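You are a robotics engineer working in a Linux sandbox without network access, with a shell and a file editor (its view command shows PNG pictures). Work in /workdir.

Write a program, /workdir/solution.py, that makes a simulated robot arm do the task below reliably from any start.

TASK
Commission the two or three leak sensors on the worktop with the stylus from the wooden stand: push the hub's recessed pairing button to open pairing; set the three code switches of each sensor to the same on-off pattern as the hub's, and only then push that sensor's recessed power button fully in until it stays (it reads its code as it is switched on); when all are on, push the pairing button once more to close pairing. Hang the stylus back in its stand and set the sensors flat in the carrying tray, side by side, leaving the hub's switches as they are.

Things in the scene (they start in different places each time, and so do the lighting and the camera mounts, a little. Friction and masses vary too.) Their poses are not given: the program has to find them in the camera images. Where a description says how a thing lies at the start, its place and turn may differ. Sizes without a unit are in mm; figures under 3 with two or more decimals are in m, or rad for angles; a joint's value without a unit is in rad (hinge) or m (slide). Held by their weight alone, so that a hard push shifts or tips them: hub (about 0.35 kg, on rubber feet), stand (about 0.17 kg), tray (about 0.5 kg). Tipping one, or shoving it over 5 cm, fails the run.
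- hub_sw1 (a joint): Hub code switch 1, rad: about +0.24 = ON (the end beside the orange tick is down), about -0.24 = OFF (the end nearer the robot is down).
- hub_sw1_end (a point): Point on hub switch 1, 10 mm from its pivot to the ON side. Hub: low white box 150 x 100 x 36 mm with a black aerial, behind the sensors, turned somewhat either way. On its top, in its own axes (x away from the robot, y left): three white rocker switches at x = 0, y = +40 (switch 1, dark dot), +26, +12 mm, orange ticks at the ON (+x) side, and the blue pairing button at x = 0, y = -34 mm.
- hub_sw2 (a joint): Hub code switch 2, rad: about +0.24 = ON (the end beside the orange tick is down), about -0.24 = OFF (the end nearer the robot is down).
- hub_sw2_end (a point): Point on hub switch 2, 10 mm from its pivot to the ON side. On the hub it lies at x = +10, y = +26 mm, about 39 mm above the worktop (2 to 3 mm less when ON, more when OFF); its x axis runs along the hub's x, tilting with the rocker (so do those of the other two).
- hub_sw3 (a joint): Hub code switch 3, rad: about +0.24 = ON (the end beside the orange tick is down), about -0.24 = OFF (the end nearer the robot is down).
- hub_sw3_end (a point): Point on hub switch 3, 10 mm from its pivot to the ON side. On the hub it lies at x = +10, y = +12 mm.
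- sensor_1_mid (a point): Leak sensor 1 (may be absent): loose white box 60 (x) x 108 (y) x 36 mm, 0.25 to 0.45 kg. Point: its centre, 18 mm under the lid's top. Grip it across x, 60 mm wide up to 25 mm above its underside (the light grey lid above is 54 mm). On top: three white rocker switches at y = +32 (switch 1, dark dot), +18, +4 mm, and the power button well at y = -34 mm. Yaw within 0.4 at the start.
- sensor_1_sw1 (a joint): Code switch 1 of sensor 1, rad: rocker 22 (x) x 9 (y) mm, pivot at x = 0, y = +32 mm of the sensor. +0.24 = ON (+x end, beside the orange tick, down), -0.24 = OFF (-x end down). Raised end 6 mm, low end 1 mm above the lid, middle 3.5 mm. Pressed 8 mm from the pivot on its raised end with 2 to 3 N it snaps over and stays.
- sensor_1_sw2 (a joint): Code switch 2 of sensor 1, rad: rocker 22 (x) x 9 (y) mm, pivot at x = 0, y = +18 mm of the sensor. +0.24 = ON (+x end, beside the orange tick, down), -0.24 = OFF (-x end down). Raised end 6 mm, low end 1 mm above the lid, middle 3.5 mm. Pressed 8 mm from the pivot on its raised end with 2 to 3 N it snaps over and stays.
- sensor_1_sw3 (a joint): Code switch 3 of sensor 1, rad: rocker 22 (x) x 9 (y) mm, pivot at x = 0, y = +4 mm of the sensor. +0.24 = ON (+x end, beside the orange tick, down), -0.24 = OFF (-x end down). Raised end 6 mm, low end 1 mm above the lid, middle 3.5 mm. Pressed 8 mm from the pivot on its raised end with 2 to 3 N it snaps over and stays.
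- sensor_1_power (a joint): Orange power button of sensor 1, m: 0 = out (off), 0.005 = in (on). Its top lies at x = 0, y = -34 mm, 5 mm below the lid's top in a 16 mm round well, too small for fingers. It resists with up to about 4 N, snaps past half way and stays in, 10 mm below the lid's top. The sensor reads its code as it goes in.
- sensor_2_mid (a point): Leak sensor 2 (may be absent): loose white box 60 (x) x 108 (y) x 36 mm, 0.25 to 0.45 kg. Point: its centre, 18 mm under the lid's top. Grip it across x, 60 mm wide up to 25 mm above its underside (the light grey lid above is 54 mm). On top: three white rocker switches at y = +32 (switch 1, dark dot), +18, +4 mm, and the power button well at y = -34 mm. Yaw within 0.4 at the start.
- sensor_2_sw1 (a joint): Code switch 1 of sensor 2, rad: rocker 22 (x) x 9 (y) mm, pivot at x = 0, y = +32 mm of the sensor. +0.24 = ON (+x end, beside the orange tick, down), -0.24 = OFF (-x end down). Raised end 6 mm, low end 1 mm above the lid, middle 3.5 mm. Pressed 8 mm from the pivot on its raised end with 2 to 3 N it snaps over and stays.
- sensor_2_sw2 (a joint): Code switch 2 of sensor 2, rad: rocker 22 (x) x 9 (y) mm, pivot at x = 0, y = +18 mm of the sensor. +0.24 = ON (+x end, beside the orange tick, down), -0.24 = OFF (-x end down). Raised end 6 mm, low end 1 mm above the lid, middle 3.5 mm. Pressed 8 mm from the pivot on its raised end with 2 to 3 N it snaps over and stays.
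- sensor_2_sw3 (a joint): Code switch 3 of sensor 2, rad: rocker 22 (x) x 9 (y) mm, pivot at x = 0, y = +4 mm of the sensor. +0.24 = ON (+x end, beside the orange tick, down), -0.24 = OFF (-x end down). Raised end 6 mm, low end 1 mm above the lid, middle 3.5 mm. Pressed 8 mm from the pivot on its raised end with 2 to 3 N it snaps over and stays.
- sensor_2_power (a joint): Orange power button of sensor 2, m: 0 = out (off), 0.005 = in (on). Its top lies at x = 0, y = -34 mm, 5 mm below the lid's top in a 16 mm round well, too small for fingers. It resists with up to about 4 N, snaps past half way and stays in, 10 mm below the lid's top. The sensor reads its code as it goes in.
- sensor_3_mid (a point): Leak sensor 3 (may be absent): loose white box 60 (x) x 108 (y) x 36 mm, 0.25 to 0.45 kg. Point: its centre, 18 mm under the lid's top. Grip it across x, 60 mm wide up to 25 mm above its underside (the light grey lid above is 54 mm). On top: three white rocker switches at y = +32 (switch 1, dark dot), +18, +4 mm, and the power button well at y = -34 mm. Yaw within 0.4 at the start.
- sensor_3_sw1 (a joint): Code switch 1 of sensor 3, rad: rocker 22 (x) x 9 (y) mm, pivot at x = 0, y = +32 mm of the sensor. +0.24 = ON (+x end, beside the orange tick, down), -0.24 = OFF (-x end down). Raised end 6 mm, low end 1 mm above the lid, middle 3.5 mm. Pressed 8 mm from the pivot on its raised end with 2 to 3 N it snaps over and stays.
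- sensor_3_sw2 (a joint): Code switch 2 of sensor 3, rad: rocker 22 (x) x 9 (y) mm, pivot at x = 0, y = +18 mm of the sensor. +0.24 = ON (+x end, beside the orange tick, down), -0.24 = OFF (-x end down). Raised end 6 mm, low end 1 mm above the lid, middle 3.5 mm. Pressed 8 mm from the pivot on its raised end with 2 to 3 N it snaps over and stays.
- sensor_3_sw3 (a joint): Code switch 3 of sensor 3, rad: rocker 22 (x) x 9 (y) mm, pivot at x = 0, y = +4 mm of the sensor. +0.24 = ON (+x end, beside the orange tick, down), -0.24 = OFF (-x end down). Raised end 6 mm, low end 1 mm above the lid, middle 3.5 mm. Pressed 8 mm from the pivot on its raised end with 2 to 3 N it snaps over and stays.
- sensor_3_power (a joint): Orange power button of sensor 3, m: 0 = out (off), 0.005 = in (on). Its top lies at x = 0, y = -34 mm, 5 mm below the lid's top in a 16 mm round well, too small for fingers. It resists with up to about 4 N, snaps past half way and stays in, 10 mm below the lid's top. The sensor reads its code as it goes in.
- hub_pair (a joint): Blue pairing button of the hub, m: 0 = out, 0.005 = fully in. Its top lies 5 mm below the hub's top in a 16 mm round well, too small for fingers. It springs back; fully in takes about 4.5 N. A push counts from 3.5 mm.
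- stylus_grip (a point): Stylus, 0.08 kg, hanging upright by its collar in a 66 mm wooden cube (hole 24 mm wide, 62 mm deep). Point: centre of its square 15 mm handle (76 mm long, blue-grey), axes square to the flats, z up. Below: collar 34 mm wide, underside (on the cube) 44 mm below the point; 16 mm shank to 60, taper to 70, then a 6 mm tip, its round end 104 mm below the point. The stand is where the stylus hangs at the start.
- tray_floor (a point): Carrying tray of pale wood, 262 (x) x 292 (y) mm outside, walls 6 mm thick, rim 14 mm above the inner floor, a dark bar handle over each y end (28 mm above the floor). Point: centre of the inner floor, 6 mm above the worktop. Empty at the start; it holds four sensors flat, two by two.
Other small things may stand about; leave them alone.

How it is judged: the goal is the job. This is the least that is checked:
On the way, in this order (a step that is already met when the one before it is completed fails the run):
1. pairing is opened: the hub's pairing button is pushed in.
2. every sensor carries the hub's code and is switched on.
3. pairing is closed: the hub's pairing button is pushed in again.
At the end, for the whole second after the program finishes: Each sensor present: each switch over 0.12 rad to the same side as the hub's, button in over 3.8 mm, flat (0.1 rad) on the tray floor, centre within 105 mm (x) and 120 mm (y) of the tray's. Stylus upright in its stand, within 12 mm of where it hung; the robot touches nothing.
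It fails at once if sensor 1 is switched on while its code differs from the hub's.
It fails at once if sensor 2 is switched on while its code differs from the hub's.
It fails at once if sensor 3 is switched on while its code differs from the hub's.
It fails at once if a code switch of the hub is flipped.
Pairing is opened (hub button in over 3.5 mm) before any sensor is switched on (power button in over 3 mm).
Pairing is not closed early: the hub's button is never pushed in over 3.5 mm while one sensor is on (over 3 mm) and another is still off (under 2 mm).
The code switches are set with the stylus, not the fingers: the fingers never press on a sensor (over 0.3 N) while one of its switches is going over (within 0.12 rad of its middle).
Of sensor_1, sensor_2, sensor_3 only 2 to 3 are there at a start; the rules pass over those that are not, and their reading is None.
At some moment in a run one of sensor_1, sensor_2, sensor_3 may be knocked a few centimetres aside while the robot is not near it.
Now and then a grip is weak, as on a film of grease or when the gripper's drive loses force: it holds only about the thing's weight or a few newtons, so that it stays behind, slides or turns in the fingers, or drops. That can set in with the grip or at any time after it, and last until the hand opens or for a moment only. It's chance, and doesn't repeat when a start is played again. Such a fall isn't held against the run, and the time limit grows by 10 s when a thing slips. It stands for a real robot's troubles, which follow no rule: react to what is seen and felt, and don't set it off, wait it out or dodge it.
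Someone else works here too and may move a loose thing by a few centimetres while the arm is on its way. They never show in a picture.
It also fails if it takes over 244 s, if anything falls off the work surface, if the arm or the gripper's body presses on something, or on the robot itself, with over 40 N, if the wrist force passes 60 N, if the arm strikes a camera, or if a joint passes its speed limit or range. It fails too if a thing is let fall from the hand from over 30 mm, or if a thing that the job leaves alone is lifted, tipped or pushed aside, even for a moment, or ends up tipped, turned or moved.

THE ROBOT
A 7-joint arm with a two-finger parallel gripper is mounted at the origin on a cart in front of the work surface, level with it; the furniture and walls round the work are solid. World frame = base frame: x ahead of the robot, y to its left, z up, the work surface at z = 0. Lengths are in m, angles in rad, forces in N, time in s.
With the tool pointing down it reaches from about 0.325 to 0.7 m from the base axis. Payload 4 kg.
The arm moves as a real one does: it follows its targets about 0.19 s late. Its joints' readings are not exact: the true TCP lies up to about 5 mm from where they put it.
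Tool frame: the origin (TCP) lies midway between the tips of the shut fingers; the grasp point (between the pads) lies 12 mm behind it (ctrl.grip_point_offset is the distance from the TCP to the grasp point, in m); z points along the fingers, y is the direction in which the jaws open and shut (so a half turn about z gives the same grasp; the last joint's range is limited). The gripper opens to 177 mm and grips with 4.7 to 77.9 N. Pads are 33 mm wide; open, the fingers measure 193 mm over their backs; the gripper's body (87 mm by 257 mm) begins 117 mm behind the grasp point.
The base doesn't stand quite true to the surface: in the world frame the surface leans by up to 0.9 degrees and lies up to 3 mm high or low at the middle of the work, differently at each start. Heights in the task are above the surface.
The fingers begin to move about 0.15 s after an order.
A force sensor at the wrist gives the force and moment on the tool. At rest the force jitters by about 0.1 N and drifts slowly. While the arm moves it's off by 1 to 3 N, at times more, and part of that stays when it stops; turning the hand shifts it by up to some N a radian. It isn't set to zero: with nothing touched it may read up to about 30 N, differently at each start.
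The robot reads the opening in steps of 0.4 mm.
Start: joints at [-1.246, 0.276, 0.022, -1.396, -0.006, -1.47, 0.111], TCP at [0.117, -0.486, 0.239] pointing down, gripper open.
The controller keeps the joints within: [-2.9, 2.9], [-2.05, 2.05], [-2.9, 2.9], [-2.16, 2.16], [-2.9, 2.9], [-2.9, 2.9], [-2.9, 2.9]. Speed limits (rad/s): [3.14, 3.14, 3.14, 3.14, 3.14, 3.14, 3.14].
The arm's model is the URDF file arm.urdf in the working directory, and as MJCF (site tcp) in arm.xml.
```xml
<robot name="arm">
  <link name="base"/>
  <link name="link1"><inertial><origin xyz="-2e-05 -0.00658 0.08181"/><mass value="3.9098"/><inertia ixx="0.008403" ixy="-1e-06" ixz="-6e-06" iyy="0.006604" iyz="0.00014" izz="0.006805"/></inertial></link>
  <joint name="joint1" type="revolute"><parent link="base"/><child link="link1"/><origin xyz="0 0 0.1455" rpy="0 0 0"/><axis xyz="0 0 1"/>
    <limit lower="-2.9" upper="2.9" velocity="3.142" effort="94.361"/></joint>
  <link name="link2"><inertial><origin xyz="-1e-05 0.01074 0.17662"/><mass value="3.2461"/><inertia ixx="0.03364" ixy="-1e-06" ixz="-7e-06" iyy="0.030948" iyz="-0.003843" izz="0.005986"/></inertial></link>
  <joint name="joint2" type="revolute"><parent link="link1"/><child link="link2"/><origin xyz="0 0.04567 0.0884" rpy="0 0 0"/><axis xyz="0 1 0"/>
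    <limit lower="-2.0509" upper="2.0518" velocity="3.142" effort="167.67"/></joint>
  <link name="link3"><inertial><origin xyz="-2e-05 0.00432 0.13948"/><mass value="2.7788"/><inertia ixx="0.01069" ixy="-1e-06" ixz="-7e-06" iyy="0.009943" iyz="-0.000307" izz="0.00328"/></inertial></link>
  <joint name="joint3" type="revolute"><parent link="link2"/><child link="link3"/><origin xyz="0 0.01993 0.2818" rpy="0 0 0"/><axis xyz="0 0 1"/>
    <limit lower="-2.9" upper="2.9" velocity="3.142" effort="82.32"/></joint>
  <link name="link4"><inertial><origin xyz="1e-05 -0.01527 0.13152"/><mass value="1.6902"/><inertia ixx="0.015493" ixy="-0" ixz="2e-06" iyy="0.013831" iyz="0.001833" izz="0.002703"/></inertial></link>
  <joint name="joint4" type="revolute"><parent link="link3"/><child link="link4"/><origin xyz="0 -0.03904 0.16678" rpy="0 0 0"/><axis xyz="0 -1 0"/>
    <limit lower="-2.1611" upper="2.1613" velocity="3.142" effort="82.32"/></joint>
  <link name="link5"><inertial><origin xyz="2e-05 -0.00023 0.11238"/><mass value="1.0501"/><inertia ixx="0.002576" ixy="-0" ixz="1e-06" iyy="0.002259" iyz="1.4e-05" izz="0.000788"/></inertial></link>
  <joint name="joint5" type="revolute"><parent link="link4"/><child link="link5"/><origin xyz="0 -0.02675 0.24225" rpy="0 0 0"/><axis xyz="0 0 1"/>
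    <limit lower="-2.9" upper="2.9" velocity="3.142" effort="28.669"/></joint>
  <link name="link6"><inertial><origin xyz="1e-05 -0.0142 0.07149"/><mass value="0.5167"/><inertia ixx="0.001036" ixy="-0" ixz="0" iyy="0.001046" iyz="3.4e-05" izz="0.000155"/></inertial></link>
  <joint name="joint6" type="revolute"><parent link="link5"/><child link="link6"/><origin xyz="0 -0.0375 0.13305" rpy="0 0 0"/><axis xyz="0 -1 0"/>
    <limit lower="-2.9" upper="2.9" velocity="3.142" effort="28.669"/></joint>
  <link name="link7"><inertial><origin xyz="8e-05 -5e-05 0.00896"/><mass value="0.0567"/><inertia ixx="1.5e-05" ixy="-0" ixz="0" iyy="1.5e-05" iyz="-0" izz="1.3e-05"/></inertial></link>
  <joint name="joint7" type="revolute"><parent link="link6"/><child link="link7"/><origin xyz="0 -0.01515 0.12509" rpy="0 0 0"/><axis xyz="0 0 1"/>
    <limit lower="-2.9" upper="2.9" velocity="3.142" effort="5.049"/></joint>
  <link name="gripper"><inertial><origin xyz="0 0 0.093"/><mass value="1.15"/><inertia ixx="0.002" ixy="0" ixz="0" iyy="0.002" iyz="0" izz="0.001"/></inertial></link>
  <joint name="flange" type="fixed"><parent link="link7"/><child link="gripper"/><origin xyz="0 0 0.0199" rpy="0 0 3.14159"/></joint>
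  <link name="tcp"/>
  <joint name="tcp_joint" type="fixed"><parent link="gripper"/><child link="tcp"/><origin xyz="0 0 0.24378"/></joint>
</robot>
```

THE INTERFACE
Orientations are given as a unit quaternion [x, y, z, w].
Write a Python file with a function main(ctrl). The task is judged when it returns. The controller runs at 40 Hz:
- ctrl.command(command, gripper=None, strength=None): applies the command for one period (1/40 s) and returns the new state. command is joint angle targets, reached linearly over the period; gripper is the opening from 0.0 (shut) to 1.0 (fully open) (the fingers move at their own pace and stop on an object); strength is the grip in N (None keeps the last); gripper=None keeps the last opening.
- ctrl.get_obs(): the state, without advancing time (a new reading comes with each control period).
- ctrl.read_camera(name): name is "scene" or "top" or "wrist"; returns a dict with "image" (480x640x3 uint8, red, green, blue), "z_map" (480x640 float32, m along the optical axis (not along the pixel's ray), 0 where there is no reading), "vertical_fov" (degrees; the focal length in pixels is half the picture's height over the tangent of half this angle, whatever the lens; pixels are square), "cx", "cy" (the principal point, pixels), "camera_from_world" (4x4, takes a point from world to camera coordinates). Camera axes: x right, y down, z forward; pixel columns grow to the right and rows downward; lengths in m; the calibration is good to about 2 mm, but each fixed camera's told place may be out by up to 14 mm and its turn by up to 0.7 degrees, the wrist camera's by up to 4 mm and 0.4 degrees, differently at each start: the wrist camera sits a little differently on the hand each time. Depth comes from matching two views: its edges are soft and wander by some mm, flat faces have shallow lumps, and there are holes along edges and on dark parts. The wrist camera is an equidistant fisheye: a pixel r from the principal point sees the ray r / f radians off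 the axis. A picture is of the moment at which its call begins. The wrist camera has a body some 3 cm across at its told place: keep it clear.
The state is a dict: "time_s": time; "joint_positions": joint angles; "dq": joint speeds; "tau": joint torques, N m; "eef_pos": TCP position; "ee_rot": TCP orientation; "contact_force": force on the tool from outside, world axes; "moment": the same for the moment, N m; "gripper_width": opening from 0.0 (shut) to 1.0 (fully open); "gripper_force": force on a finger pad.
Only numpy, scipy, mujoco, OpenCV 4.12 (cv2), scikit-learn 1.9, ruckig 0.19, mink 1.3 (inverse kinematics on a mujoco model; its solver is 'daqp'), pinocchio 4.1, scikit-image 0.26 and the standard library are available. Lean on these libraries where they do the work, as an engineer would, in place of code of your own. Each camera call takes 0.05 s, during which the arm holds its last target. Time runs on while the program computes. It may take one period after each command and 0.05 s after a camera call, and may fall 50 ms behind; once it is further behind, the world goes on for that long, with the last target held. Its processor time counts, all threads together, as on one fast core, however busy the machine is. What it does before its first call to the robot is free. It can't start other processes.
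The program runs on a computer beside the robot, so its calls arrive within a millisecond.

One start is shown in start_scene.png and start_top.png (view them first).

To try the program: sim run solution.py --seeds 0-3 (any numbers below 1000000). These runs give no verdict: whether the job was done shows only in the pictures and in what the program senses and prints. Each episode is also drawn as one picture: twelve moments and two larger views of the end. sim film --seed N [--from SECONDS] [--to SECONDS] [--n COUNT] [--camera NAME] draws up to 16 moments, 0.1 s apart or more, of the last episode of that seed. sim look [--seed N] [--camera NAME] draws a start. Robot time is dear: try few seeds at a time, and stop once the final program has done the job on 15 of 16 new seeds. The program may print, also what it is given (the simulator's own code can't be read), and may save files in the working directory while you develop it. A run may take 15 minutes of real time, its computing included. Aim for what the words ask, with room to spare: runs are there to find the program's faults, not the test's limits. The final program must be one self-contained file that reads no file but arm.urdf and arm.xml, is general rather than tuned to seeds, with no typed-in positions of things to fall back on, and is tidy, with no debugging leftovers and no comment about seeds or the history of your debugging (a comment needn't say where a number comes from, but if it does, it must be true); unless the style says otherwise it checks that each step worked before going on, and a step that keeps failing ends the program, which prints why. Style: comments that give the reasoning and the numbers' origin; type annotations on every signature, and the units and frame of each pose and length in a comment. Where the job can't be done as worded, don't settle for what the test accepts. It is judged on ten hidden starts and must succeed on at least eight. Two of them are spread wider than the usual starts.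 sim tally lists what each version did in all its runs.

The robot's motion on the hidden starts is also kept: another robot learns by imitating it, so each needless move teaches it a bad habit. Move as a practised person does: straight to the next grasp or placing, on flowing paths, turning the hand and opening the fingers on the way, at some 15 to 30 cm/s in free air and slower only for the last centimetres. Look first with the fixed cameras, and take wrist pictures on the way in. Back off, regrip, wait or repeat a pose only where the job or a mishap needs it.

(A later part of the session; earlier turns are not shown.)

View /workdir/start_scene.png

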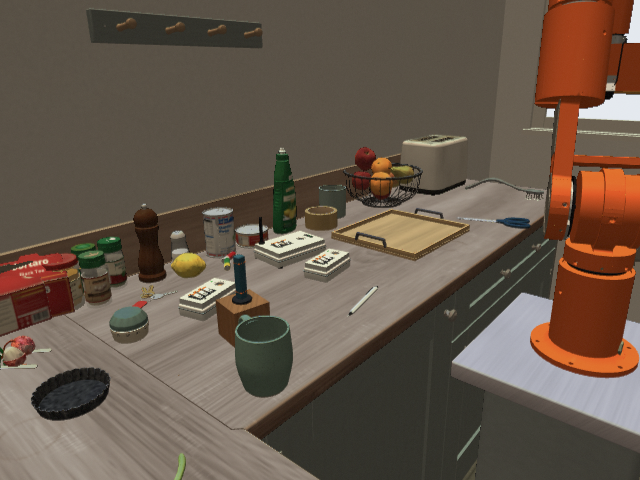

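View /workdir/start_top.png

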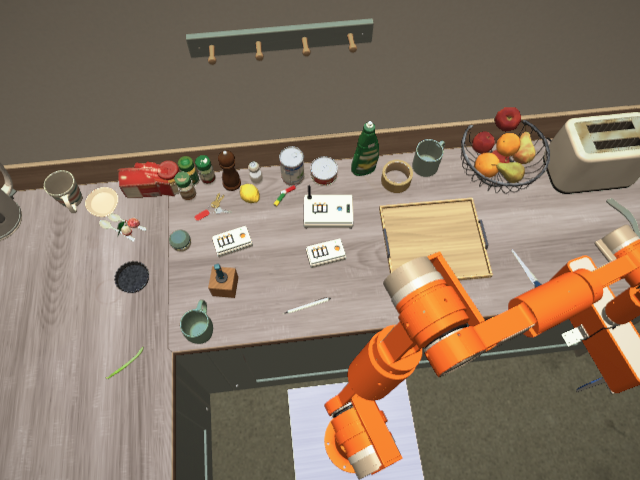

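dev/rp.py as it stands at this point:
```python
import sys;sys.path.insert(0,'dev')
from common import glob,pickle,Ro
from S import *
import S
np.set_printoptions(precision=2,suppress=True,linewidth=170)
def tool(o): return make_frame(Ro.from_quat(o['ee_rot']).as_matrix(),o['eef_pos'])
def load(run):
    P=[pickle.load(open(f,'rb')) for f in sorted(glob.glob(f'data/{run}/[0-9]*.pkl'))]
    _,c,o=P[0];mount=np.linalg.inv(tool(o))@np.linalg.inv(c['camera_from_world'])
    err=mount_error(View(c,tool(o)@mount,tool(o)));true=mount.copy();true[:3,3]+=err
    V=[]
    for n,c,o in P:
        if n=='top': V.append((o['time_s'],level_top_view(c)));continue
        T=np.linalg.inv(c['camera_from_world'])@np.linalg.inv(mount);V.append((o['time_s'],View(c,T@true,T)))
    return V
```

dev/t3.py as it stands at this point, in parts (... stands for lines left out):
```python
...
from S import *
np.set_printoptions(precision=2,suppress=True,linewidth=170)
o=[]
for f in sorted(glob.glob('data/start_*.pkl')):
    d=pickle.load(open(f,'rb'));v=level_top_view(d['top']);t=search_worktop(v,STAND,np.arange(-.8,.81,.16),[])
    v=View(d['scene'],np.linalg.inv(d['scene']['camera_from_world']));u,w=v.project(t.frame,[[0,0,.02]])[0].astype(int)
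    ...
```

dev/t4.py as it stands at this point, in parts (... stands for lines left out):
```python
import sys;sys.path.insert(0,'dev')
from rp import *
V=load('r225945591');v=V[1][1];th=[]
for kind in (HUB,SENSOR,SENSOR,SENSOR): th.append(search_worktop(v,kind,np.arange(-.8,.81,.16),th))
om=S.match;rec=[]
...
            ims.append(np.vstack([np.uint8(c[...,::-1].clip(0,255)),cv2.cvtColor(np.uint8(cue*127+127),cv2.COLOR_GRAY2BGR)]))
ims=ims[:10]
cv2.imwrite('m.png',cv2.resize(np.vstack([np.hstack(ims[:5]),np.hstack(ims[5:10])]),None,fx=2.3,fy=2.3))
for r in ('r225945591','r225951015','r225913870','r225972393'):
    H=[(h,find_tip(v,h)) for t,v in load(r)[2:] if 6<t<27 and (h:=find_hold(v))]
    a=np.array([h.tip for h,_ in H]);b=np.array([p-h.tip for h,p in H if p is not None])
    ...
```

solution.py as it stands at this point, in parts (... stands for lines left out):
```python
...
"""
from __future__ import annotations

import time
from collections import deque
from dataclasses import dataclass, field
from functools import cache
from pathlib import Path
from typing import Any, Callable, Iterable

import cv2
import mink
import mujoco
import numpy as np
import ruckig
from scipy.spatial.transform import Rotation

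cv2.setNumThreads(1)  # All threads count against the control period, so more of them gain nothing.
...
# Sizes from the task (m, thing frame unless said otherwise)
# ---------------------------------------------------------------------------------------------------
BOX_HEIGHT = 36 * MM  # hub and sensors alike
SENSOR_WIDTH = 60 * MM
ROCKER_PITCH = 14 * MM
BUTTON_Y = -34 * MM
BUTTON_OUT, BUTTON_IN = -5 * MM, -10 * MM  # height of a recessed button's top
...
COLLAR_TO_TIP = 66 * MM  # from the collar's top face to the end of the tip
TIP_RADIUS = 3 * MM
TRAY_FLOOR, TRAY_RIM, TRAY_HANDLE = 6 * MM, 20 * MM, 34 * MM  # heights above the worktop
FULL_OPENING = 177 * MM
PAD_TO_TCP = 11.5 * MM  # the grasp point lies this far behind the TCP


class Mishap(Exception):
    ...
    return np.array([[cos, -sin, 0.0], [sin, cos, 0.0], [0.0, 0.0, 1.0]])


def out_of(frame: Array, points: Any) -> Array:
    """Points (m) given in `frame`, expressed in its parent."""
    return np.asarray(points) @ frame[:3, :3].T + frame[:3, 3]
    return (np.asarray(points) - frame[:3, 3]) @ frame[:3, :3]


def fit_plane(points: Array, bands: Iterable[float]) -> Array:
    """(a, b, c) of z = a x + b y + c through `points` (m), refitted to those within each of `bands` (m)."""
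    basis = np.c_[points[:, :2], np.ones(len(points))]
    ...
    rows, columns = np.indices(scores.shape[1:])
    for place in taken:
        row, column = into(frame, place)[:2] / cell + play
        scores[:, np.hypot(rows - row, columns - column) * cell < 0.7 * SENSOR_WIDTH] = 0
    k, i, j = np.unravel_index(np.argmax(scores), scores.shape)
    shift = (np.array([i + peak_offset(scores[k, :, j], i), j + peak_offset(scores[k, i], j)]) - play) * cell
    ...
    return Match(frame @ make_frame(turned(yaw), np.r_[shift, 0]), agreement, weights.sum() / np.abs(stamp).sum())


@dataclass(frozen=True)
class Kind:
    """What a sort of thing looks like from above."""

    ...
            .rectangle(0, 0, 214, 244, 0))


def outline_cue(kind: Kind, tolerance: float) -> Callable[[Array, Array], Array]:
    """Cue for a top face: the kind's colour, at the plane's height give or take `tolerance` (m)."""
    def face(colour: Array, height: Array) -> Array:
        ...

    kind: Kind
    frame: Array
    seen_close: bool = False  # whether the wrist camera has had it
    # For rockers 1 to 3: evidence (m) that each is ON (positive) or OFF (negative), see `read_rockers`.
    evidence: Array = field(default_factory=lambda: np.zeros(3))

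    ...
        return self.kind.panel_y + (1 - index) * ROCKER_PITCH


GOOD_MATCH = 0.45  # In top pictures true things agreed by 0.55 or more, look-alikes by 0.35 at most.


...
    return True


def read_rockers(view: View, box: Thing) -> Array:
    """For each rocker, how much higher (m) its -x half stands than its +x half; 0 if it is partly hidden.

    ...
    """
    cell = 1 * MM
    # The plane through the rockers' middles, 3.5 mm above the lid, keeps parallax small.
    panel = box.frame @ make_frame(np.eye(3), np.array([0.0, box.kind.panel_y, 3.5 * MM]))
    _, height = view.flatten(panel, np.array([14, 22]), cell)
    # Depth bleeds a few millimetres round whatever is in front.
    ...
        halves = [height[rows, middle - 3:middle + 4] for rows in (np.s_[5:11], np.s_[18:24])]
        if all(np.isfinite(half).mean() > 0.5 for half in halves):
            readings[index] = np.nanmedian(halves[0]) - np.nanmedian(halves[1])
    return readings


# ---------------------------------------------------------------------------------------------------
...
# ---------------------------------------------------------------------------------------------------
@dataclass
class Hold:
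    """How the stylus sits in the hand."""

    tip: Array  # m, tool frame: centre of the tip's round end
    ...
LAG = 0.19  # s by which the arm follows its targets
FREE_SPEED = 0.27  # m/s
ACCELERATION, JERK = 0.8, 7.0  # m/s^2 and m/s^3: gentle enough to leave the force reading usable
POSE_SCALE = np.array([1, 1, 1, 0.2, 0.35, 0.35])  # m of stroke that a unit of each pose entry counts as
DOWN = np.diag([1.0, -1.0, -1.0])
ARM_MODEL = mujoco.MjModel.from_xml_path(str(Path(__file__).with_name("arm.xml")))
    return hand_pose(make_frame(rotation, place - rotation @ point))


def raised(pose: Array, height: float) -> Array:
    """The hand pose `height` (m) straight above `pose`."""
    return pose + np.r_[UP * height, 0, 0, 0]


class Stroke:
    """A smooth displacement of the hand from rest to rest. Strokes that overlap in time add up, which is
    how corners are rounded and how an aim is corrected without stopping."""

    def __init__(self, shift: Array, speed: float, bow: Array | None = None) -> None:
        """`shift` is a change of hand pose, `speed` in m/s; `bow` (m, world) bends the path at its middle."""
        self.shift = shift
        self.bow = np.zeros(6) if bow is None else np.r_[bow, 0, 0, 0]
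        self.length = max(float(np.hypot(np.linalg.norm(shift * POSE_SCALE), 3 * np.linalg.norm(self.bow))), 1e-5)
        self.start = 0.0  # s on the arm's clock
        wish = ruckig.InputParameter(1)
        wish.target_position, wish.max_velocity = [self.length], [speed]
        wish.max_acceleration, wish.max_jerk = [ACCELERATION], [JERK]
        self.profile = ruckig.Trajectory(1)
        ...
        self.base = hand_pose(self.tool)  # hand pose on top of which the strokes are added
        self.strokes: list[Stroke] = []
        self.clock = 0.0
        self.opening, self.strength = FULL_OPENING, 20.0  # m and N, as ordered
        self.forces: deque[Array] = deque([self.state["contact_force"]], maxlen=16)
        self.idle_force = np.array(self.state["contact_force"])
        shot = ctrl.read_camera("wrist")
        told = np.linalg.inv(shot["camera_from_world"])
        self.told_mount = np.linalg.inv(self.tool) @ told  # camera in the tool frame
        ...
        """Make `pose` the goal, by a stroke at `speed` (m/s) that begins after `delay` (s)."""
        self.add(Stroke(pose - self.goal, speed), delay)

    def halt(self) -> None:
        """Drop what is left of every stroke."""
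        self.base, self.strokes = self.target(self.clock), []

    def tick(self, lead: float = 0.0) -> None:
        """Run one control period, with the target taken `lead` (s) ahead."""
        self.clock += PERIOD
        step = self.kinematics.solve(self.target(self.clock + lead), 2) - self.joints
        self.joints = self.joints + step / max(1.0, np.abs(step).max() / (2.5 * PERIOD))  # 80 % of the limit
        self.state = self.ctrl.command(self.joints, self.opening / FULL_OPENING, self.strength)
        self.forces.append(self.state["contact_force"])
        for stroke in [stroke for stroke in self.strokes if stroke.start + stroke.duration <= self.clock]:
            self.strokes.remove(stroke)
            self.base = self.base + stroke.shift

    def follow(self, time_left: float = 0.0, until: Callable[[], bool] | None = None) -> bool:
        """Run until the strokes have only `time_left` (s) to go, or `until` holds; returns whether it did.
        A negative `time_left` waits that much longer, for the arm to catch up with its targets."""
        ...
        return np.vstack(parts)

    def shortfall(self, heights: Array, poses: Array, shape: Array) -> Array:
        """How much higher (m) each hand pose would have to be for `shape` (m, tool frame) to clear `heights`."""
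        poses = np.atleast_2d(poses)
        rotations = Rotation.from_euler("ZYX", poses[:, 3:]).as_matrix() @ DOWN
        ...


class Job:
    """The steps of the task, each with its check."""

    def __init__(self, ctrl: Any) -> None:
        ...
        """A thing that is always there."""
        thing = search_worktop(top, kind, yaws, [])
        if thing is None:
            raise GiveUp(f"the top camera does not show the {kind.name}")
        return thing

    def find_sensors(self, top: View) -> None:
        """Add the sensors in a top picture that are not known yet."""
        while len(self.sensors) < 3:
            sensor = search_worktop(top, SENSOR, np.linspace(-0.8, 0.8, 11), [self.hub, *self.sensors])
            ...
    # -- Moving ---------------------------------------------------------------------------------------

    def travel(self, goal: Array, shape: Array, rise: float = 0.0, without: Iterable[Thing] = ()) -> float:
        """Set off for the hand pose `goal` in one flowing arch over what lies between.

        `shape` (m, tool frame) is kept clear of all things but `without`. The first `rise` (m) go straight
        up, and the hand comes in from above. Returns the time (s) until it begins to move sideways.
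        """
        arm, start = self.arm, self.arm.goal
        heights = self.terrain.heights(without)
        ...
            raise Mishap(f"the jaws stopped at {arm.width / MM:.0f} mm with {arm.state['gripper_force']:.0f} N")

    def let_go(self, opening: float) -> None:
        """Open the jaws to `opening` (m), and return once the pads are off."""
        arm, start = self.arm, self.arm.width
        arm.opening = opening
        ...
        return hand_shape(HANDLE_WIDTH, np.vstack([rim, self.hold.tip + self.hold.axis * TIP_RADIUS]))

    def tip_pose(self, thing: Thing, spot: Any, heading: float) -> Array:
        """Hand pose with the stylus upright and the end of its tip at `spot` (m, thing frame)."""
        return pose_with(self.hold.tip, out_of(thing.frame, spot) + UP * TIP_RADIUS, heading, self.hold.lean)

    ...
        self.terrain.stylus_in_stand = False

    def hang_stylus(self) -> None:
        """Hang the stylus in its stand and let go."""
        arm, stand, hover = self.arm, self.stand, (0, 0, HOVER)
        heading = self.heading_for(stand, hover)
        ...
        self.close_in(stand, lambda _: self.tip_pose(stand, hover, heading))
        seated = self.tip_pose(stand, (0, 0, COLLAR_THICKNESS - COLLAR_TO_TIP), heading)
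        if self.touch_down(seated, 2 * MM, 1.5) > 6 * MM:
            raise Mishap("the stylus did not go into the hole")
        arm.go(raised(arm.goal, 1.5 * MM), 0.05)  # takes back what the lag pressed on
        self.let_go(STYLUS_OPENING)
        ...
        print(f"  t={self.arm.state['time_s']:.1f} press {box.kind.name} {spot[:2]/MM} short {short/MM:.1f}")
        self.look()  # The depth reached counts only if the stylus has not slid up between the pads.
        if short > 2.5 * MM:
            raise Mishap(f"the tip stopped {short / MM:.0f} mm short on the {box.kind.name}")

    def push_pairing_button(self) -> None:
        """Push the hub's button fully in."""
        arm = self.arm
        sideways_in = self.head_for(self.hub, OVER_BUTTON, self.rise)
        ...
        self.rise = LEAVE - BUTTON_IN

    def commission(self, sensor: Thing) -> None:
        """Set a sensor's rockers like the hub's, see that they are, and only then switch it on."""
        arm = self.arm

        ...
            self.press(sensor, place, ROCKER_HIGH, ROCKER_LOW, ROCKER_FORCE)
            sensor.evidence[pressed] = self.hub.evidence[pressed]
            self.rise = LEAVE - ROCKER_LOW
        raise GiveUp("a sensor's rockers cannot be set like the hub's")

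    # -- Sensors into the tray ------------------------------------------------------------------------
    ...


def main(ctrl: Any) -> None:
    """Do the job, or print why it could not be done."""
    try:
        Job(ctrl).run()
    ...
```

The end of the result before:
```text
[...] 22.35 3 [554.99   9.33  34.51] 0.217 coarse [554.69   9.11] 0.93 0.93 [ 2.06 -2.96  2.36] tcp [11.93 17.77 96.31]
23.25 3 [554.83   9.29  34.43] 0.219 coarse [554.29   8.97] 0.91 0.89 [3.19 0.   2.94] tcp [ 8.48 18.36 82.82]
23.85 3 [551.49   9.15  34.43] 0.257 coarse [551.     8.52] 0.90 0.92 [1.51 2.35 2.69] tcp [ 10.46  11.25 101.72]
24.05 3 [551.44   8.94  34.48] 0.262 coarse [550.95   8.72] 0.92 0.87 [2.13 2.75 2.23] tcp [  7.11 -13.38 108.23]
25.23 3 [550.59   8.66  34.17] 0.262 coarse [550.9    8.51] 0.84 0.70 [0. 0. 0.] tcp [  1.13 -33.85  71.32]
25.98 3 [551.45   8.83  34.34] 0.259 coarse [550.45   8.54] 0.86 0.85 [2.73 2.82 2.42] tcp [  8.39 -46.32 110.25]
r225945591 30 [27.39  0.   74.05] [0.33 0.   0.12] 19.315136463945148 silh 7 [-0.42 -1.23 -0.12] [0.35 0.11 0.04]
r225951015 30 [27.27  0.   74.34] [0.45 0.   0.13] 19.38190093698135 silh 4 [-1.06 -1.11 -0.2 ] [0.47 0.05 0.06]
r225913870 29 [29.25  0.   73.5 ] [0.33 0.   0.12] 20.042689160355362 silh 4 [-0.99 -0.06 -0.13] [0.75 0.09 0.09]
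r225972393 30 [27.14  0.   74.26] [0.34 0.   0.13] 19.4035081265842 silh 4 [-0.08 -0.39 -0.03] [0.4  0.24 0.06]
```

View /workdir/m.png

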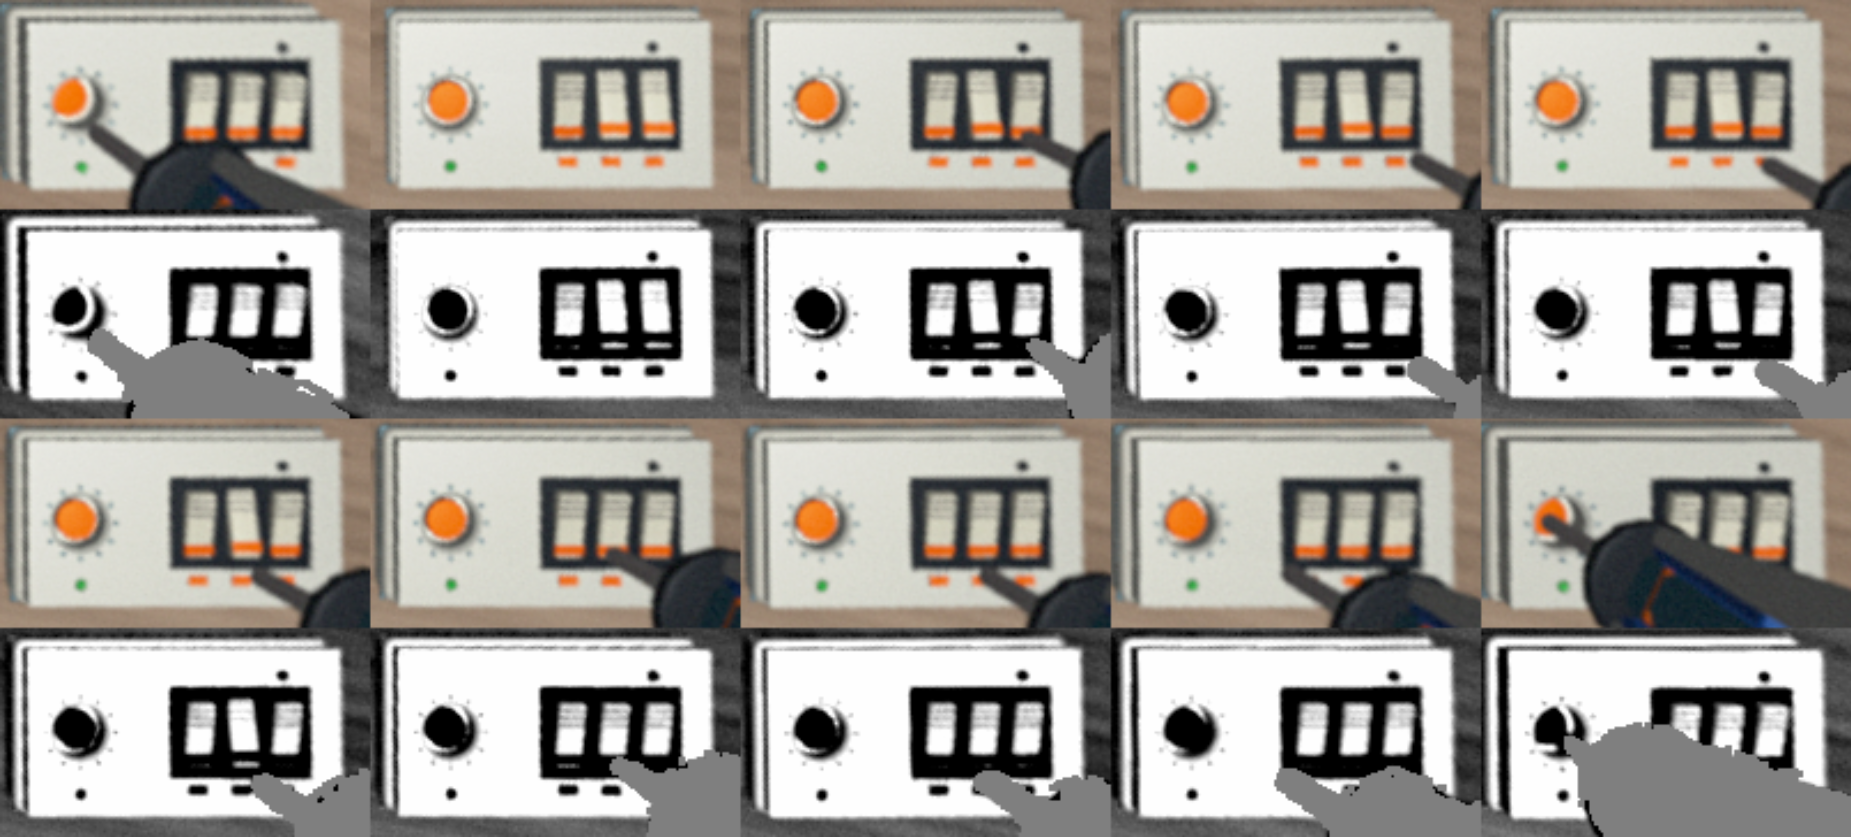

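```bash
cd /workdir; python - <<'E'
s=open('parts/a_head.py').read()
s=s.replace("import time\n","").replace("from typing import Any, Callable, Iterable","from itertools import product\nfrom typing import Any, Callable, Iterable, Iterator")
s=s.replace("from pathlib import Path\nfrom itertools import product\n","from itertools import product\nfrom pathlib import Path\n")
s=s.replace("from scipy.spatial.transform import Rotation","from scipy.spatial import KDTree\nfrom scipy.spatial.transform import Rotation")
s=s.replace('''def out_of(''','''def shifted(frame: Array, x: float, y: float, z: float) -> Array:
    """`frame` moved along its own axes (m)."""
    return frame @ make_frame(np.eye(3), np.array([x, y, z]))


def out_of(''')
s=s.replace('''def fit_plane(''','''def lattice(low: Any, high: Any, step: float) -> Array:
    """Points that fill the block from `low` to `high`, at most `step` apart (m, any frame)."""
    axes = [np.linspace(a, b, 1 + int(np.ceil((b - a) / step))) for a, b in zip(low, high)]
    return np.stack(np.meshgrid(*axes), axis=-1).reshape(-1, 3)


def fit_plane(''')
s=s.replace("SENSOR_WIDTH = 60 * MM\n","")
s=s.replace("FULL_OPENING = 177 * MM\nPAD_TO_TCP = 11.5 * MM  # the grasp point lies this far behind the TCP\n","FULL_OPENING = 177 * MM\nPAD_HALF_WIDTH = 16.5 * MM\n")
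open('parts/a_head.py','w').write(s)

s=open('parts/c_things.py').read()
s=s.replace("* cell < 0.7 * SENSOR_WIDTH] = 0","* cell < 42 * MM] = 0  # boxes lie 60 mm apart at least")
a=s.index("@dataclass(frozen=True)\nclass Kind");b=s.index("def outline_cue")
s=s[:a]+'''@dataclass(frozen=True, eq=False)
class Kind:
    """The shape of a sort of thing, and what it looks like from above."""

    name: str
    size: tuple[float, float]  # m along x and y
    height: float  # m of the top face above the worktop
    blocks: Array  # m, thing frame: low and high corner of each block that the hand must keep out of
    outline: Drawing  # finds the thing
    marks: Drawing | None = None  # pins it down by colour alone, whose edges are sharper than depth's
    has_colour: Callable[[Array], Array] = is_white
    panel_y: float = 0.0  # m, thing frame: the middle rocker of a box


def box_kind(name: str, size_x: float, size_y: float, panel_y: float, extras: list[Any]) -> Kind:
    """Hub or sensor, with `extras` as further blocks; arguments in mm, thing frame.

    The dark panel, ticks and dot on the lid were measured in wrist pictures.
    """
    lid_x, lid_y = size_x - 6, size_y - 6
    outline = Drawing(lid_x / 2 + 13, lid_y / 2 + 13, 2).rectangle(0, 0, lid_x + 22, lid_y + 22, -1.3)
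    outline.rectangle(0, 0, size_x, size_y, 0).rectangle(0, 0, lid_x, lid_y, 1)
    outline.rectangle(0, panel_y, 29, 46, -2).rectangle(0, panel_y, 22, 38, 0).disc(0, BUTTON_Y / MM, 17, -4)
    marks = Drawing(24, 54, 0.75).rectangle(0, panel_y, 29, 46, -1).disc(0, BUTTON_Y / MM, 17.5, -1)
    marks.disc(-18.5, panel_y + 14, 4, -1)
    for tick_y in (panel_y - 14, panel_y, panel_y + 14):
        marks.rectangle(18.5, tick_y, 3, 6.5, -1)
    blocks = np.array([[(-size_x / 2, -size_y / 2, -36), (size_x / 2, size_y / 2, 6)], *extras]) * MM
    return Kind(name, (size_x * MM, size_y * MM), BOX_HEIGHT, blocks, outline, marks, is_white, panel_y * MM)


HUB = box_kind("hub", 100, 150, 26, [[(29, 52, 0), (43, 66, 68)]])  # The aerial, measured in wrist pictures.
SENSOR = box_kind("sensor", 60, 108, 18, [])
STAND = Kind("stand", (STAND_SIZE, STAND_SIZE), STAND_SIZE, np.array([[(-33, -33, -66), (33, 33, 0)]]) * MM,
             Drawing(44, 44, 2).rectangle(0, 0, 84, 84, -1).rectangle(0, 0, 66, 66, 1).disc(0, 0, 36, 0),
             Drawing(36, 36, 0.75).rectangle(0, 0, 66, 66, 1).disc(0, 0, 24, 0), is_brown)
HANGING_STYLUS = np.array([[(-13, -13, 0), (13, 13, 82)]]) * MM  # a block in the stand's frame
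# Only the tray's ends are drawn: a close picture of its long sides alone would fit anywhere along them.
TRAY = Kind("tray", (0.262, 0.292), TRAY_RIM,
            np.array([[(-131, -146, -20), (-125, 146, 0)], [(125, -146, -20), (131, 146, 0)],
                      [(-131, -146, -20), (131, -140, 0)], [(-131, 140, -20), (131, 146, 0)],
                      [(-55, -150, 0), (55, -138, 14)], [(-55, 138, 0), (55, 150, 14)]]) * MM,
            Drawing(156, 171, 3).rectangle(0, 0, 302, 332, -1).rectangle(0, 0, 262, 292, 1)
            .rectangle(0, 0, 214, 244, 0).rectangle(0, 0, 320, 170, 0))


'''+s[b:]
a=s.index("GOOD_MATCH = ");b=s.index("def read_rockers")
s=s[:a]+'''def find_from_top(view: View, kind: Kind, near: Array, reach: Any, taken: Iterable[Array]) -> Array | None:
    """Frame of a thing within `reach` (m, along x and y) of `near` (m, world) in a top picture."""
    level = make_frame(np.eye(3), np.r_[near[:2], kind.height])
    found = match(view, level, kind.outline, outline_cue(kind, 12 * MM), reach, np.linspace(-0.8, 0.8, 11), taken)
    # In top pictures true things agreed by 0.55 or more, look-alikes by 0.35 at most.
    return found.frame if found.agreement > 0.45 and found.in_sight > 0.35 else None


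def find_from_wrist(view: View, kind: Kind, frame: Array, reach: float, turn: float, tolerance: float,
                    taken: Iterable[Array] = ()) -> Array | None:
    """Frame of a thing within `reach` (m), `turn` (rad) and `tolerance` (m of height) of `frame`."""
    yaws = np.linspace(-turn, turn, 2 * int(np.ceil(turn / (0.06 if kind is TRAY else 0.12))) + 1)
    found = match(view, frame, kind.outline, outline_cue(kind, tolerance), reach, yaws, taken)
    if found.agreement < 0.6 or found.in_sight < (0.25 if kind is TRAY else 0.4):
        return None
    inner = np.array(kind.size) / 2 - (20 if kind is TRAY else 6) * MM
    level = TRAY_FLOOR - TRAY_RIM if kind is TRAY else 0.0
    points, colour = view.patch(found.frame, np.r_[-inner, level - 12 * MM], np.r_[inner, level + 12 * MM])
    if kind is not TRAY:
        rockers = (np.abs(points[:, 0]) < 16 * MM) & (np.abs(points[:, 1] - kind.panel_y) < 25 * MM)
        points = points[kind.has_colour(colour) & ~rockers]
    if len(points) < 100:
        return None
    frame = shifted(found.frame, 0, 0, np.median(points[:, 2]) - level)
    if kind.marks is None:
        return frame
    return match(view, frame, kind.marks, marks_cue(kind), 4 * MM, np.linspace(-0.09, 0.09, 7)).frame


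def tilt_to_lid(frame: Array, points: Array) -> Array | None:
    """`frame` laid on the plane that holds most of `points` (m, in `frame`), by random sample consensus."""
    if len(points) < 150:
        return None
    points = points[::1 + len(points) // 600]
    a, b, c = points[np.random.default_rng(0).integers(len(points), size=(3, 80))]
    normals = np.cross(b - a, c - a)
    normals /= np.linalg.norm(normals, axis=1, keepdims=True) + 1e-12
    on_plane = np.abs(np.einsum("pij,pj->pi", points - a[:, None], normals)) < 1.5 * MM
    votes = on_plane.sum(axis=1) * (np.abs(normals[:, 2]) > 0.6)  # What is steeper is a side wall.
    if votes.max() < 60:
        return None
    lid = points[on_plane[np.argmax(votes)]]
    middle = lid.mean(axis=0)
    normal = np.linalg.svd(lid - middle, full_matrices=False)[2][2]
    tilt = Rotation.align_vectors(normal * np.sign(normal[2]), UP)[0]
    return frame @ make_frame(tilt.as_matrix(), middle)


def find_load(view: View, load: Array) -> Array | None:
    """The frame of the gripped sensor in the tool's, given where it was last: `load`."""
    frame = view.tool @ load
    points, colour = view.patch(frame, (-0.024, -0.045, -0.032), (0.024, 0.045, 0.025))
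    frame = tilt_to_lid(frame, points[is_white(colour)])
    frame = None if frame is None else find_from_wrist(view, SENSOR, frame, 0.04, 0.1, 7 * MM)
    return None if frame is None else np.linalg.inv(view.tool) @ frame


'''+s[b:]
s=s.replace("panel = box.frame @ make_frame(np.eye(3), np.array([0.0, box.kind.panel_y, 3.5 * MM]))","panel = shifted(box.frame, 0, box.kind.panel_y, 3.5 * MM)")
s=s.replace("    return readings\n","    return np.clip(readings, -3.5 * MM, 3.5 * MM)\n")
s=s.replace("    seen_close: bool = False  # whether the wrist camera has had it\n","    seen_close: bool = False  # whether a wrist picture has shown it yet\n")
open('parts/c_things.py','w').write(s)

s=open('parts/e_arm.py').read()
s=s.replace('''def raised(''','''def distance(pose: Array, other: Array) -> float:
    """How far apart (m of stroke) two hand poses are."""
    return float(np.linalg.norm((pose - other) * POSE_SCALE))


def raised(''')
s=s.replace('''    def __init__(self, shift: Array, speed: float, bow: Array | None = None) -> None:
        """`shift` is a change of hand pose, `speed` in m/s; `bow` (m, world) bends the path at its middle."""''','''    def __init__(self, shift: Array, speed: float, bow: Array | None = None, entry_speed: float = 0.0) -> None:
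        """`shift` is a change of hand pose; `bow` (m, world) bends the path at its middle; speeds in m/s."""''')
s=s.replace("wish.target_position, wish.max_velocity = [self.length], [speed]","wish.target_position, wish.max_velocity, wish.current_velocity = [self.length], [speed], [entry_speed]")
s=s.replace('''A smooth displacement of the hand from rest to rest. Strokes that overlap in time add up, which is
    how corners''','''A smooth displacement of the hand that ends at rest. Strokes that overlap in time add up, which is
    how corners''')
s=s.replace('''    def halt(self) -> None:
        """Drop what is left of every stroke."""
        self.base, self.strokes = self.target(self.clock), []
''','''    def brake(self) -> None:
        """Drop what is left of every stroke, and slow down smoothly to rest."""
        here = self.target(self.clock)
        velocity = (self.target(self.clock + PERIOD) - here) / PERIOD
        speed = float(np.linalg.norm(velocity * POSE_SCALE))
        self.base, self.strokes = here, []
        if speed > 0.02:
            self.add(Stroke(velocity * 0.55 * (speed / ACCELERATION + ACCELERATION / JERK), speed, None, speed))

    def stop_on_contact(self) -> None:
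        """Stop at the height reached: the targets run ahead of the arm, and would go on pressing."""
        self.base, self.strokes = self.target(self.clock), []
        self.base[2] = max(self.base[2], self.state["eef_pos"][2])
''')
s=s.replace("        self.idle_force = np.array(self.state[\"contact_force\"])\n","        self.watch: Callable[[], None] = lambda: None  # called after every period; may raise a Mishap\n")
s=s.replace("            self.base = self.base + stroke.shift\n","            self.base = self.base + stroke.shift\n        self.watch()\n")
s=s.replace("self.opening, self.strength = FULL_OPENING, 20.0  # m and N, as ordered","self.opening = FULL_OPENING  # m, as ordered")
s=s.replace("self.opening / FULL_OPENING, self.strength)","self.opening / FULL_OPENING, GRIP)")
s=s.replace("POSE_SCALE =","GRIP = 55.0  # N: over ten times the heaviest load and five times the hardest press\nPOSE_SCALE =",1)
open('parts/e_arm.py','w').write(s)
E
cat > parts/d_stylus.py <<'E'
# ---------------------------------------------------------------------------------------------------
# Finding the stylus: in the hand, in its stand, or fallen
# ---------------------------------------------------------------------------------------------------
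@dataclass
class Hold:
    """How the stylus sits in the hand."""

    tip: Array  # m, tool frame: centre of the tip's round end
    lean: float  # rad from the tool's z axis towards its x axis; a hand leaning so much holds it upright

    def outline(self) -> Array:
        """Points (m, tool frame) on the end of the tip, round the collar and on the end of the handle."""
        axis = np.array([np.sin(self.lean), 0.0, np.cos(self.lean)])
        side = np.array([0.0, 1.0, 0.0])
        collar = self.tip - axis * (COLLAR_TO_TIP - TIP_RADIUS)
        rim = [collar + COLLAR_RADIUS * way for way in (side, -side, np.cross(side, axis), np.cross(axis, side))]
        return np.array([self.tip + axis * TIP_RADIUS, *rim, collar - axis * HANDLE_LENGTH])


def find_hold(view: View) -> Hold | None:
    """The stylus between the pads, from the depth of the handle's front face and of the collar on it."""
    points, colour = view.patch(view.tool, (-0.05, -4.5 * MM, -0.1), (0.08, 4.5 * MM, 0.075))
    profile = points[:, ::2]  # The jaws leave it free only in the tool's xz plane.
    handle = face = profile[is_teal(colour)]
    for band in (6 * MM, 3 * MM, 1.5 * MM, 1.5 * MM):
        if len(face) < 60:
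            return None
        line = cv2.fitLine(face[::1 + len(face) // 200] / MM, cv2.DIST_L1, 0, 0.01, 0.001).ravel()
        along, origin = line[:2] * np.sign(line[:2].sum()), line[2:] * MM
        front = np.array([along[1], -along[0]])
        face = handle[np.abs((handle - origin) @ front) < band]
    if len(face) < 60:
        return None
    run, ahead = (profile - origin) @ along, (profile - origin) @ front
    lower_end = np.percentile((face - origin) @ along, 98)
    collar = (ahead > 2.5 * MM) & (ahead < 11 * MM) & (np.abs(run - lower_end) < 10 * MM)
    if collar.sum() < 10:
        return None
    collar_top = np.percentile(run[collar], 35)  # Below the median, as the collar's rim shows too.
    x, z = origin + along * (collar_top + COLLAR_TO_TIP - TIP_RADIUS) - front * HANDLE_WIDTH / 2
    return Hold(np.array([x, 0.0, z]), float(np.arctan2(*along)))


def stylus_hangs(view: View, stand: Thing) -> bool:
    """Whether the handle stands upright over the stand's hole."""
    _, colour = view.patch(stand.frame, (-0.016, -0.016, 0.04), (0.016, 0.016, 0.085))
    return bool(is_teal(colour).sum() > 60)


def find_hanging_stylus(view: View, stand: Thing) -> Array | None:
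    """Centre of the collar's top (m, world), from the handle's top face; it has 4 mm of play in the hole."""
    cell, half = 0.5 * MM, np.array([36, 36])
    top = shifted(stand.frame, 0, 0, COLLAR_THICKNESS + HANDLE_LENGTH)
    colour, height = view.flatten(top, half, cell)
    face = is_teal(colour) & (np.abs(height) < 4 * MM)
    if face.sum() * cell ** 2 < 0.5 * HANDLE_WIDTH ** 2:
        return None
    return out_of(top, np.r_[(np.argwhere(face).mean(axis=0) - half) * cell, -HANDLE_LENGTH])


def find_fallen_stylus(view: View) -> Array | None:
    """Frame of a lying stylus: origin in the collar's top face, x towards the tip, y level."""
    cloud, colour = view.cloud(np.eye(4)), view.image.astype(np.float32)
    teal = is_teal(colour) & (cloud[..., 2] > -0.01) & (cloud[..., 2] < 0.11)
    # Closing bridges the two orange rings round the handle.
    count, labels, stats, _ = cv2.connectedComponentsWithStats(
        cv2.morphologyEx(np.uint8(teal), cv2.MORPH_CLOSE, np.ones((5, 5), np.uint8)))
    for label in np.flatnonzero(stats[1:, cv2.CC_STAT_AREA] > 250) + 1:
        points = cloud[(labels == label) & teal]
        middle = np.median(points, axis=0)
        along = np.linalg.svd(points - middle, full_matrices=False)[2][0]
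        side = np.cross(UP, along) / np.linalg.norm(along[:2])
        frame = make_frame(np.column_stack([along, side, np.cross(along, side)]), middle)
        low, high = np.percentile(into(frame, points), (2, 98), axis=0)
        if abs(high[0] - low[0] - HANDLE_LENGTH) > 18 * MM or not 8 * MM < high[1] - low[1] < 26 * MM:
            continue
        frame = shifted(frame, *((low + high)[:2] / 2), high[2] - 0.6 * HANDLE_WIDTH)
        # The collar is at the end where something dark stands proud of the handle.
        near, shade = view.patch(frame, (-0.052, -0.012, 0.009), (0.052, 0.012, 0.021))
        proud = near[(shade.max(axis=1) < 120) & (np.abs(near[:, 0]) > 0.03), 0]
        if len(proud) >= 10:
            frame = frame @ make_frame(turned(0.0 if np.median(proud) > 0 else np.pi), np.zeros(3))
            return shifted(frame, np.median(np.abs(proud)) - COLLAR_THICKNESS / 2, 0, 0)
    return None


E
sed -i 's/    count, labels, stats, _ = /    _, labels, stats, _ = /' parts/d_stylus.py
rm parts/f_terrain.py
cat > parts/f_scene.py <<'E'
# ---------------------------------------------------------------------------------------------------
# What is known of the worktop, and how much room it leaves the hand
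# ---------------------------------------------------------------------------------------------------
# Points (m, tool frame) on the gripper's body, from the task's sizes, on the camera and round the wrist.
BODY = np.vstack([lattice((-0.0435, -0.1285, -0.1285), (0.0435, 0.1285, -0.1285), 0.022),
                  lattice((0.0435, -0.1285, -0.2), (0.0435, 0.1285, -0.155), 0.026),
                  lattice((-0.0435, -0.1285, -0.2), (-0.0435, 0.1285, -0.155), 0.026),
                  lattice((0.05, 0.0, -0.205), (0.09, 0.035, -0.205), 0.022),
                  lattice((-0.06, 0.0, -0.42), (0.06, 0.0, -0.24), 0.06)])
FINGER_THICKNESS = 10 * MM  # 8 mm at the tip by the task's sizes, and a little more further up


def finger_points(opening: float, step: float) -> Array:
    """Points (m, tool frame), `step` (m) apart, on both fingers with the jaws `opening` (m) apart."""
    finger = lattice((-PAD_HALF_WIDTH, opening / 2, -0.11), (PAD_HALF_WIDTH, opening / 2 + FINGER_THICKNESS, 0.0), step)
    return np.vstack([finger, finger * (1, -1, 1)])


class Scene:
    """The job's things where they were last seen, and the clutter that the top camera showed at the start."""

    CELL = 5 * MM  # of the height map
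    CORNER = np.array([-0.1, -0.8])  # m, world: of the height map, which covers the arm's reach
    SHAPE = (220, 320)
    SPREAD = 15 * MM  # In the height map everything is this much wider ...
    HEADROOM = 10 * MM  # ... and this much is kept free above it.

    def __init__(self, top: View) -> None:
        self.things: list[Thing] = []
        self.sensors: list[Thing] = []
        self.errors: list[Array] = []  # m, world: each thing's first wrist sighting less its top sighting
        self.hub, self.stand, self.tray = (self._expect(top, kind) for kind in (HUB, STAND, TRAY))
        self.add_sensors(top)
        self.stylus_in_stand = True
        points = top.cloud(np.eye(4))
        # The arm is the only tall thing within its reach; depth smears some pixels beyond its outline.
        arm = (points[..., 2] > 0.19) & (np.hypot(points[..., 0], points[..., 1]) < 0.72)
        beside_arm = cv2.dilate(np.uint8(arm), np.ones((13, 13), np.uint8)) > 0
        # Lumps in the top camera's depth reach about 12 mm; nothing above 0.5 m is in the hand's way.
        points = points[~beside_arm & (points[..., 2] > 18 * MM) & (points[..., 2] < 0.5) & (points[..., 0] > 0.25)]
        for thing in self.things:
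            apart = np.abs(into(thing.frame, points)[:, :2]) - np.array(thing.kind.size) / 2
            points = points[apart.max(axis=1) > 0.02]
        self.clutter = KDTree(points[np.abs(points[:, 1]) < 0.8], balanced_tree=False)

    @property
    def offset(self) -> Array:
        """Shift (m) from the world as the top camera has it to the world as the wrist camera has it."""
        return np.median(self.errors, axis=0) if self.errors else np.zeros(3)

    def _discover(self, top: View, kind: Kind) -> Thing | None:
        """Look all over the arm's reach for a further thing of a kind."""
        taken = [thing.place for thing in self.things if kind is SENSOR]
        frame = find_from_top(top, kind, np.array([0.52, 0.0]), (0.25, 0.56), taken)
        if frame is None:
            return None
        self.things.append(Thing(kind, frame))
        return self.things[-1]

    def _expect(self, top: View, kind: Kind) -> Thing:
        """Find a thing that is always there."""
        thing = self._discover(top, kind)
        if thing is None:
            raise GiveUp(f"the top camera does not show the {kind.name}")
        return thing

    def add_sensors(self, top: View) -> None:
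        """Add the sensors in a top picture that are not known yet."""
        while len(self.sensors) < 3 and (sensor := self._discover(top, SENSOR)) is not None:
            self.sensors.append(sensor)

    def _taken(self, thing: Thing) -> list[Array]:
        """Places (m, world) of the boxes that `thing` could be mistaken for."""
        return [box.place for box in (self.hub, *self.sensors) if box is not thing and thing.kind is SENSOR]

    def glance(self, top: View, things: Iterable[Thing]) -> None:
        """Follow those of `things` that a top picture shows to have been moved."""
        offset = self.offset * (1, 1, 0)
        for thing in things:
            frame = find_from_top(top, thing.kind, thing.place - offset, 0.08, self._taken(thing))
            if frame is not None and np.linalg.norm((frame[:3, 3] + offset - thing.place)[:2]) > 12 * MM:
                thing.frame = make_frame(frame[:3, :3], np.r_[(frame[:3, 3] + offset)[:2], thing.place[2]])

    def see(self, view: View, thing: Thing, reach: float = 0.065, turn: float = 0.48) -> bool:
        """Update a thing, and the rockers of a box, from a wrist picture; returns whether it was found."""
        # Worktop and arm together may be out by 12 mm in height, until the wrist camera has measured it.
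        tolerance = (7 if thing.seen_close else 12) * MM
        frame = find_from_wrist(view, thing.kind, thing.frame, reach, turn, tolerance, self._taken(thing))
        if frame is None:
            return False
        if not thing.seen_close:
            self.errors.append(frame[:3, 3] - thing.place)
        thing.frame, thing.seen_close = frame, True
        if thing.kind in (HUB, SENSOR):
            # The hub's code never changes, so all its readings add up; of a sensor's, the latest count most.
            readings, memory = read_rockers(view, thing), 1.0 if thing.kind is HUB else 0.5
            thing.evidence = np.where(readings != 0, memory * thing.evidence + readings, thing.evidence)
        return True

    def see_loose(self, view: View, sensor: Thing, reach: float) -> bool:
        """Like `see`, for a sensor that may have come to rest tilted, or at any turn, within `reach` (m)."""
        level = make_frame(turned(sensor.yaw), np.r_[sensor.place[:2], BOX_HEIGHT + self.offset[2]])
        points, colour = view.patch(level, (-reach, -reach, -0.018), (reach, reach, 0.06))
        points = points[is_white(colour)][::3]
        frame = tilt_to_lid(level, points[self.gaps(out_of(level, points), [sensor]) > 3 * MM])
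        if frame is None:
            return False
        last = sensor.frame
        sensor.frame = frame if frame[2, 2] < np.cos(0.06) else make_frame(level[:3, :3], frame[:3, 3])
        if self.see(view, sensor, 0.045) or self.see(view, sensor, 0.045, np.pi):
            return True
        sensor.frame = last
        return False

    def _blocks(self, without: Iterable[Thing]) -> Iterator[tuple[Array, Array]]:
        """Frame and blocks of each thing but those `without`."""
        yield from ((thing.frame, thing.kind.blocks) for thing in self.things if thing not in without)
        if self.stylus_in_stand:
            yield self.stand.frame, HANGING_STYLUS

    def gaps(self, points: Array, without: Iterable[Thing]) -> Array:
        """Distance (m) from each of `points` (m, world) to the nearest thing; negative inside it."""
        # The clutter's place is known to about 6 mm.
        gaps = self.clutter.query(points - self.offset, distance_upper_bound=0.03)[0] - 6 * MM
        for frame, blocks in self._blocks(without):
            local = into(frame, points)[:, None]
            gaps = np.minimum(gaps, np.maximum(blocks[:, 0] - local, local - blocks[:, 1]).max(axis=2).min(axis=1))
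        return gaps

    def _cells(self, points: Array) -> tuple[Array, Array]:
        """Row and column of the height map under `points` (m, world)."""
        index = np.clip(((points[..., :2] - self.CORNER) / self.CELL).astype(int), 0, np.array(self.SHAPE) - 1)
        return index[..., 0], index[..., 1]

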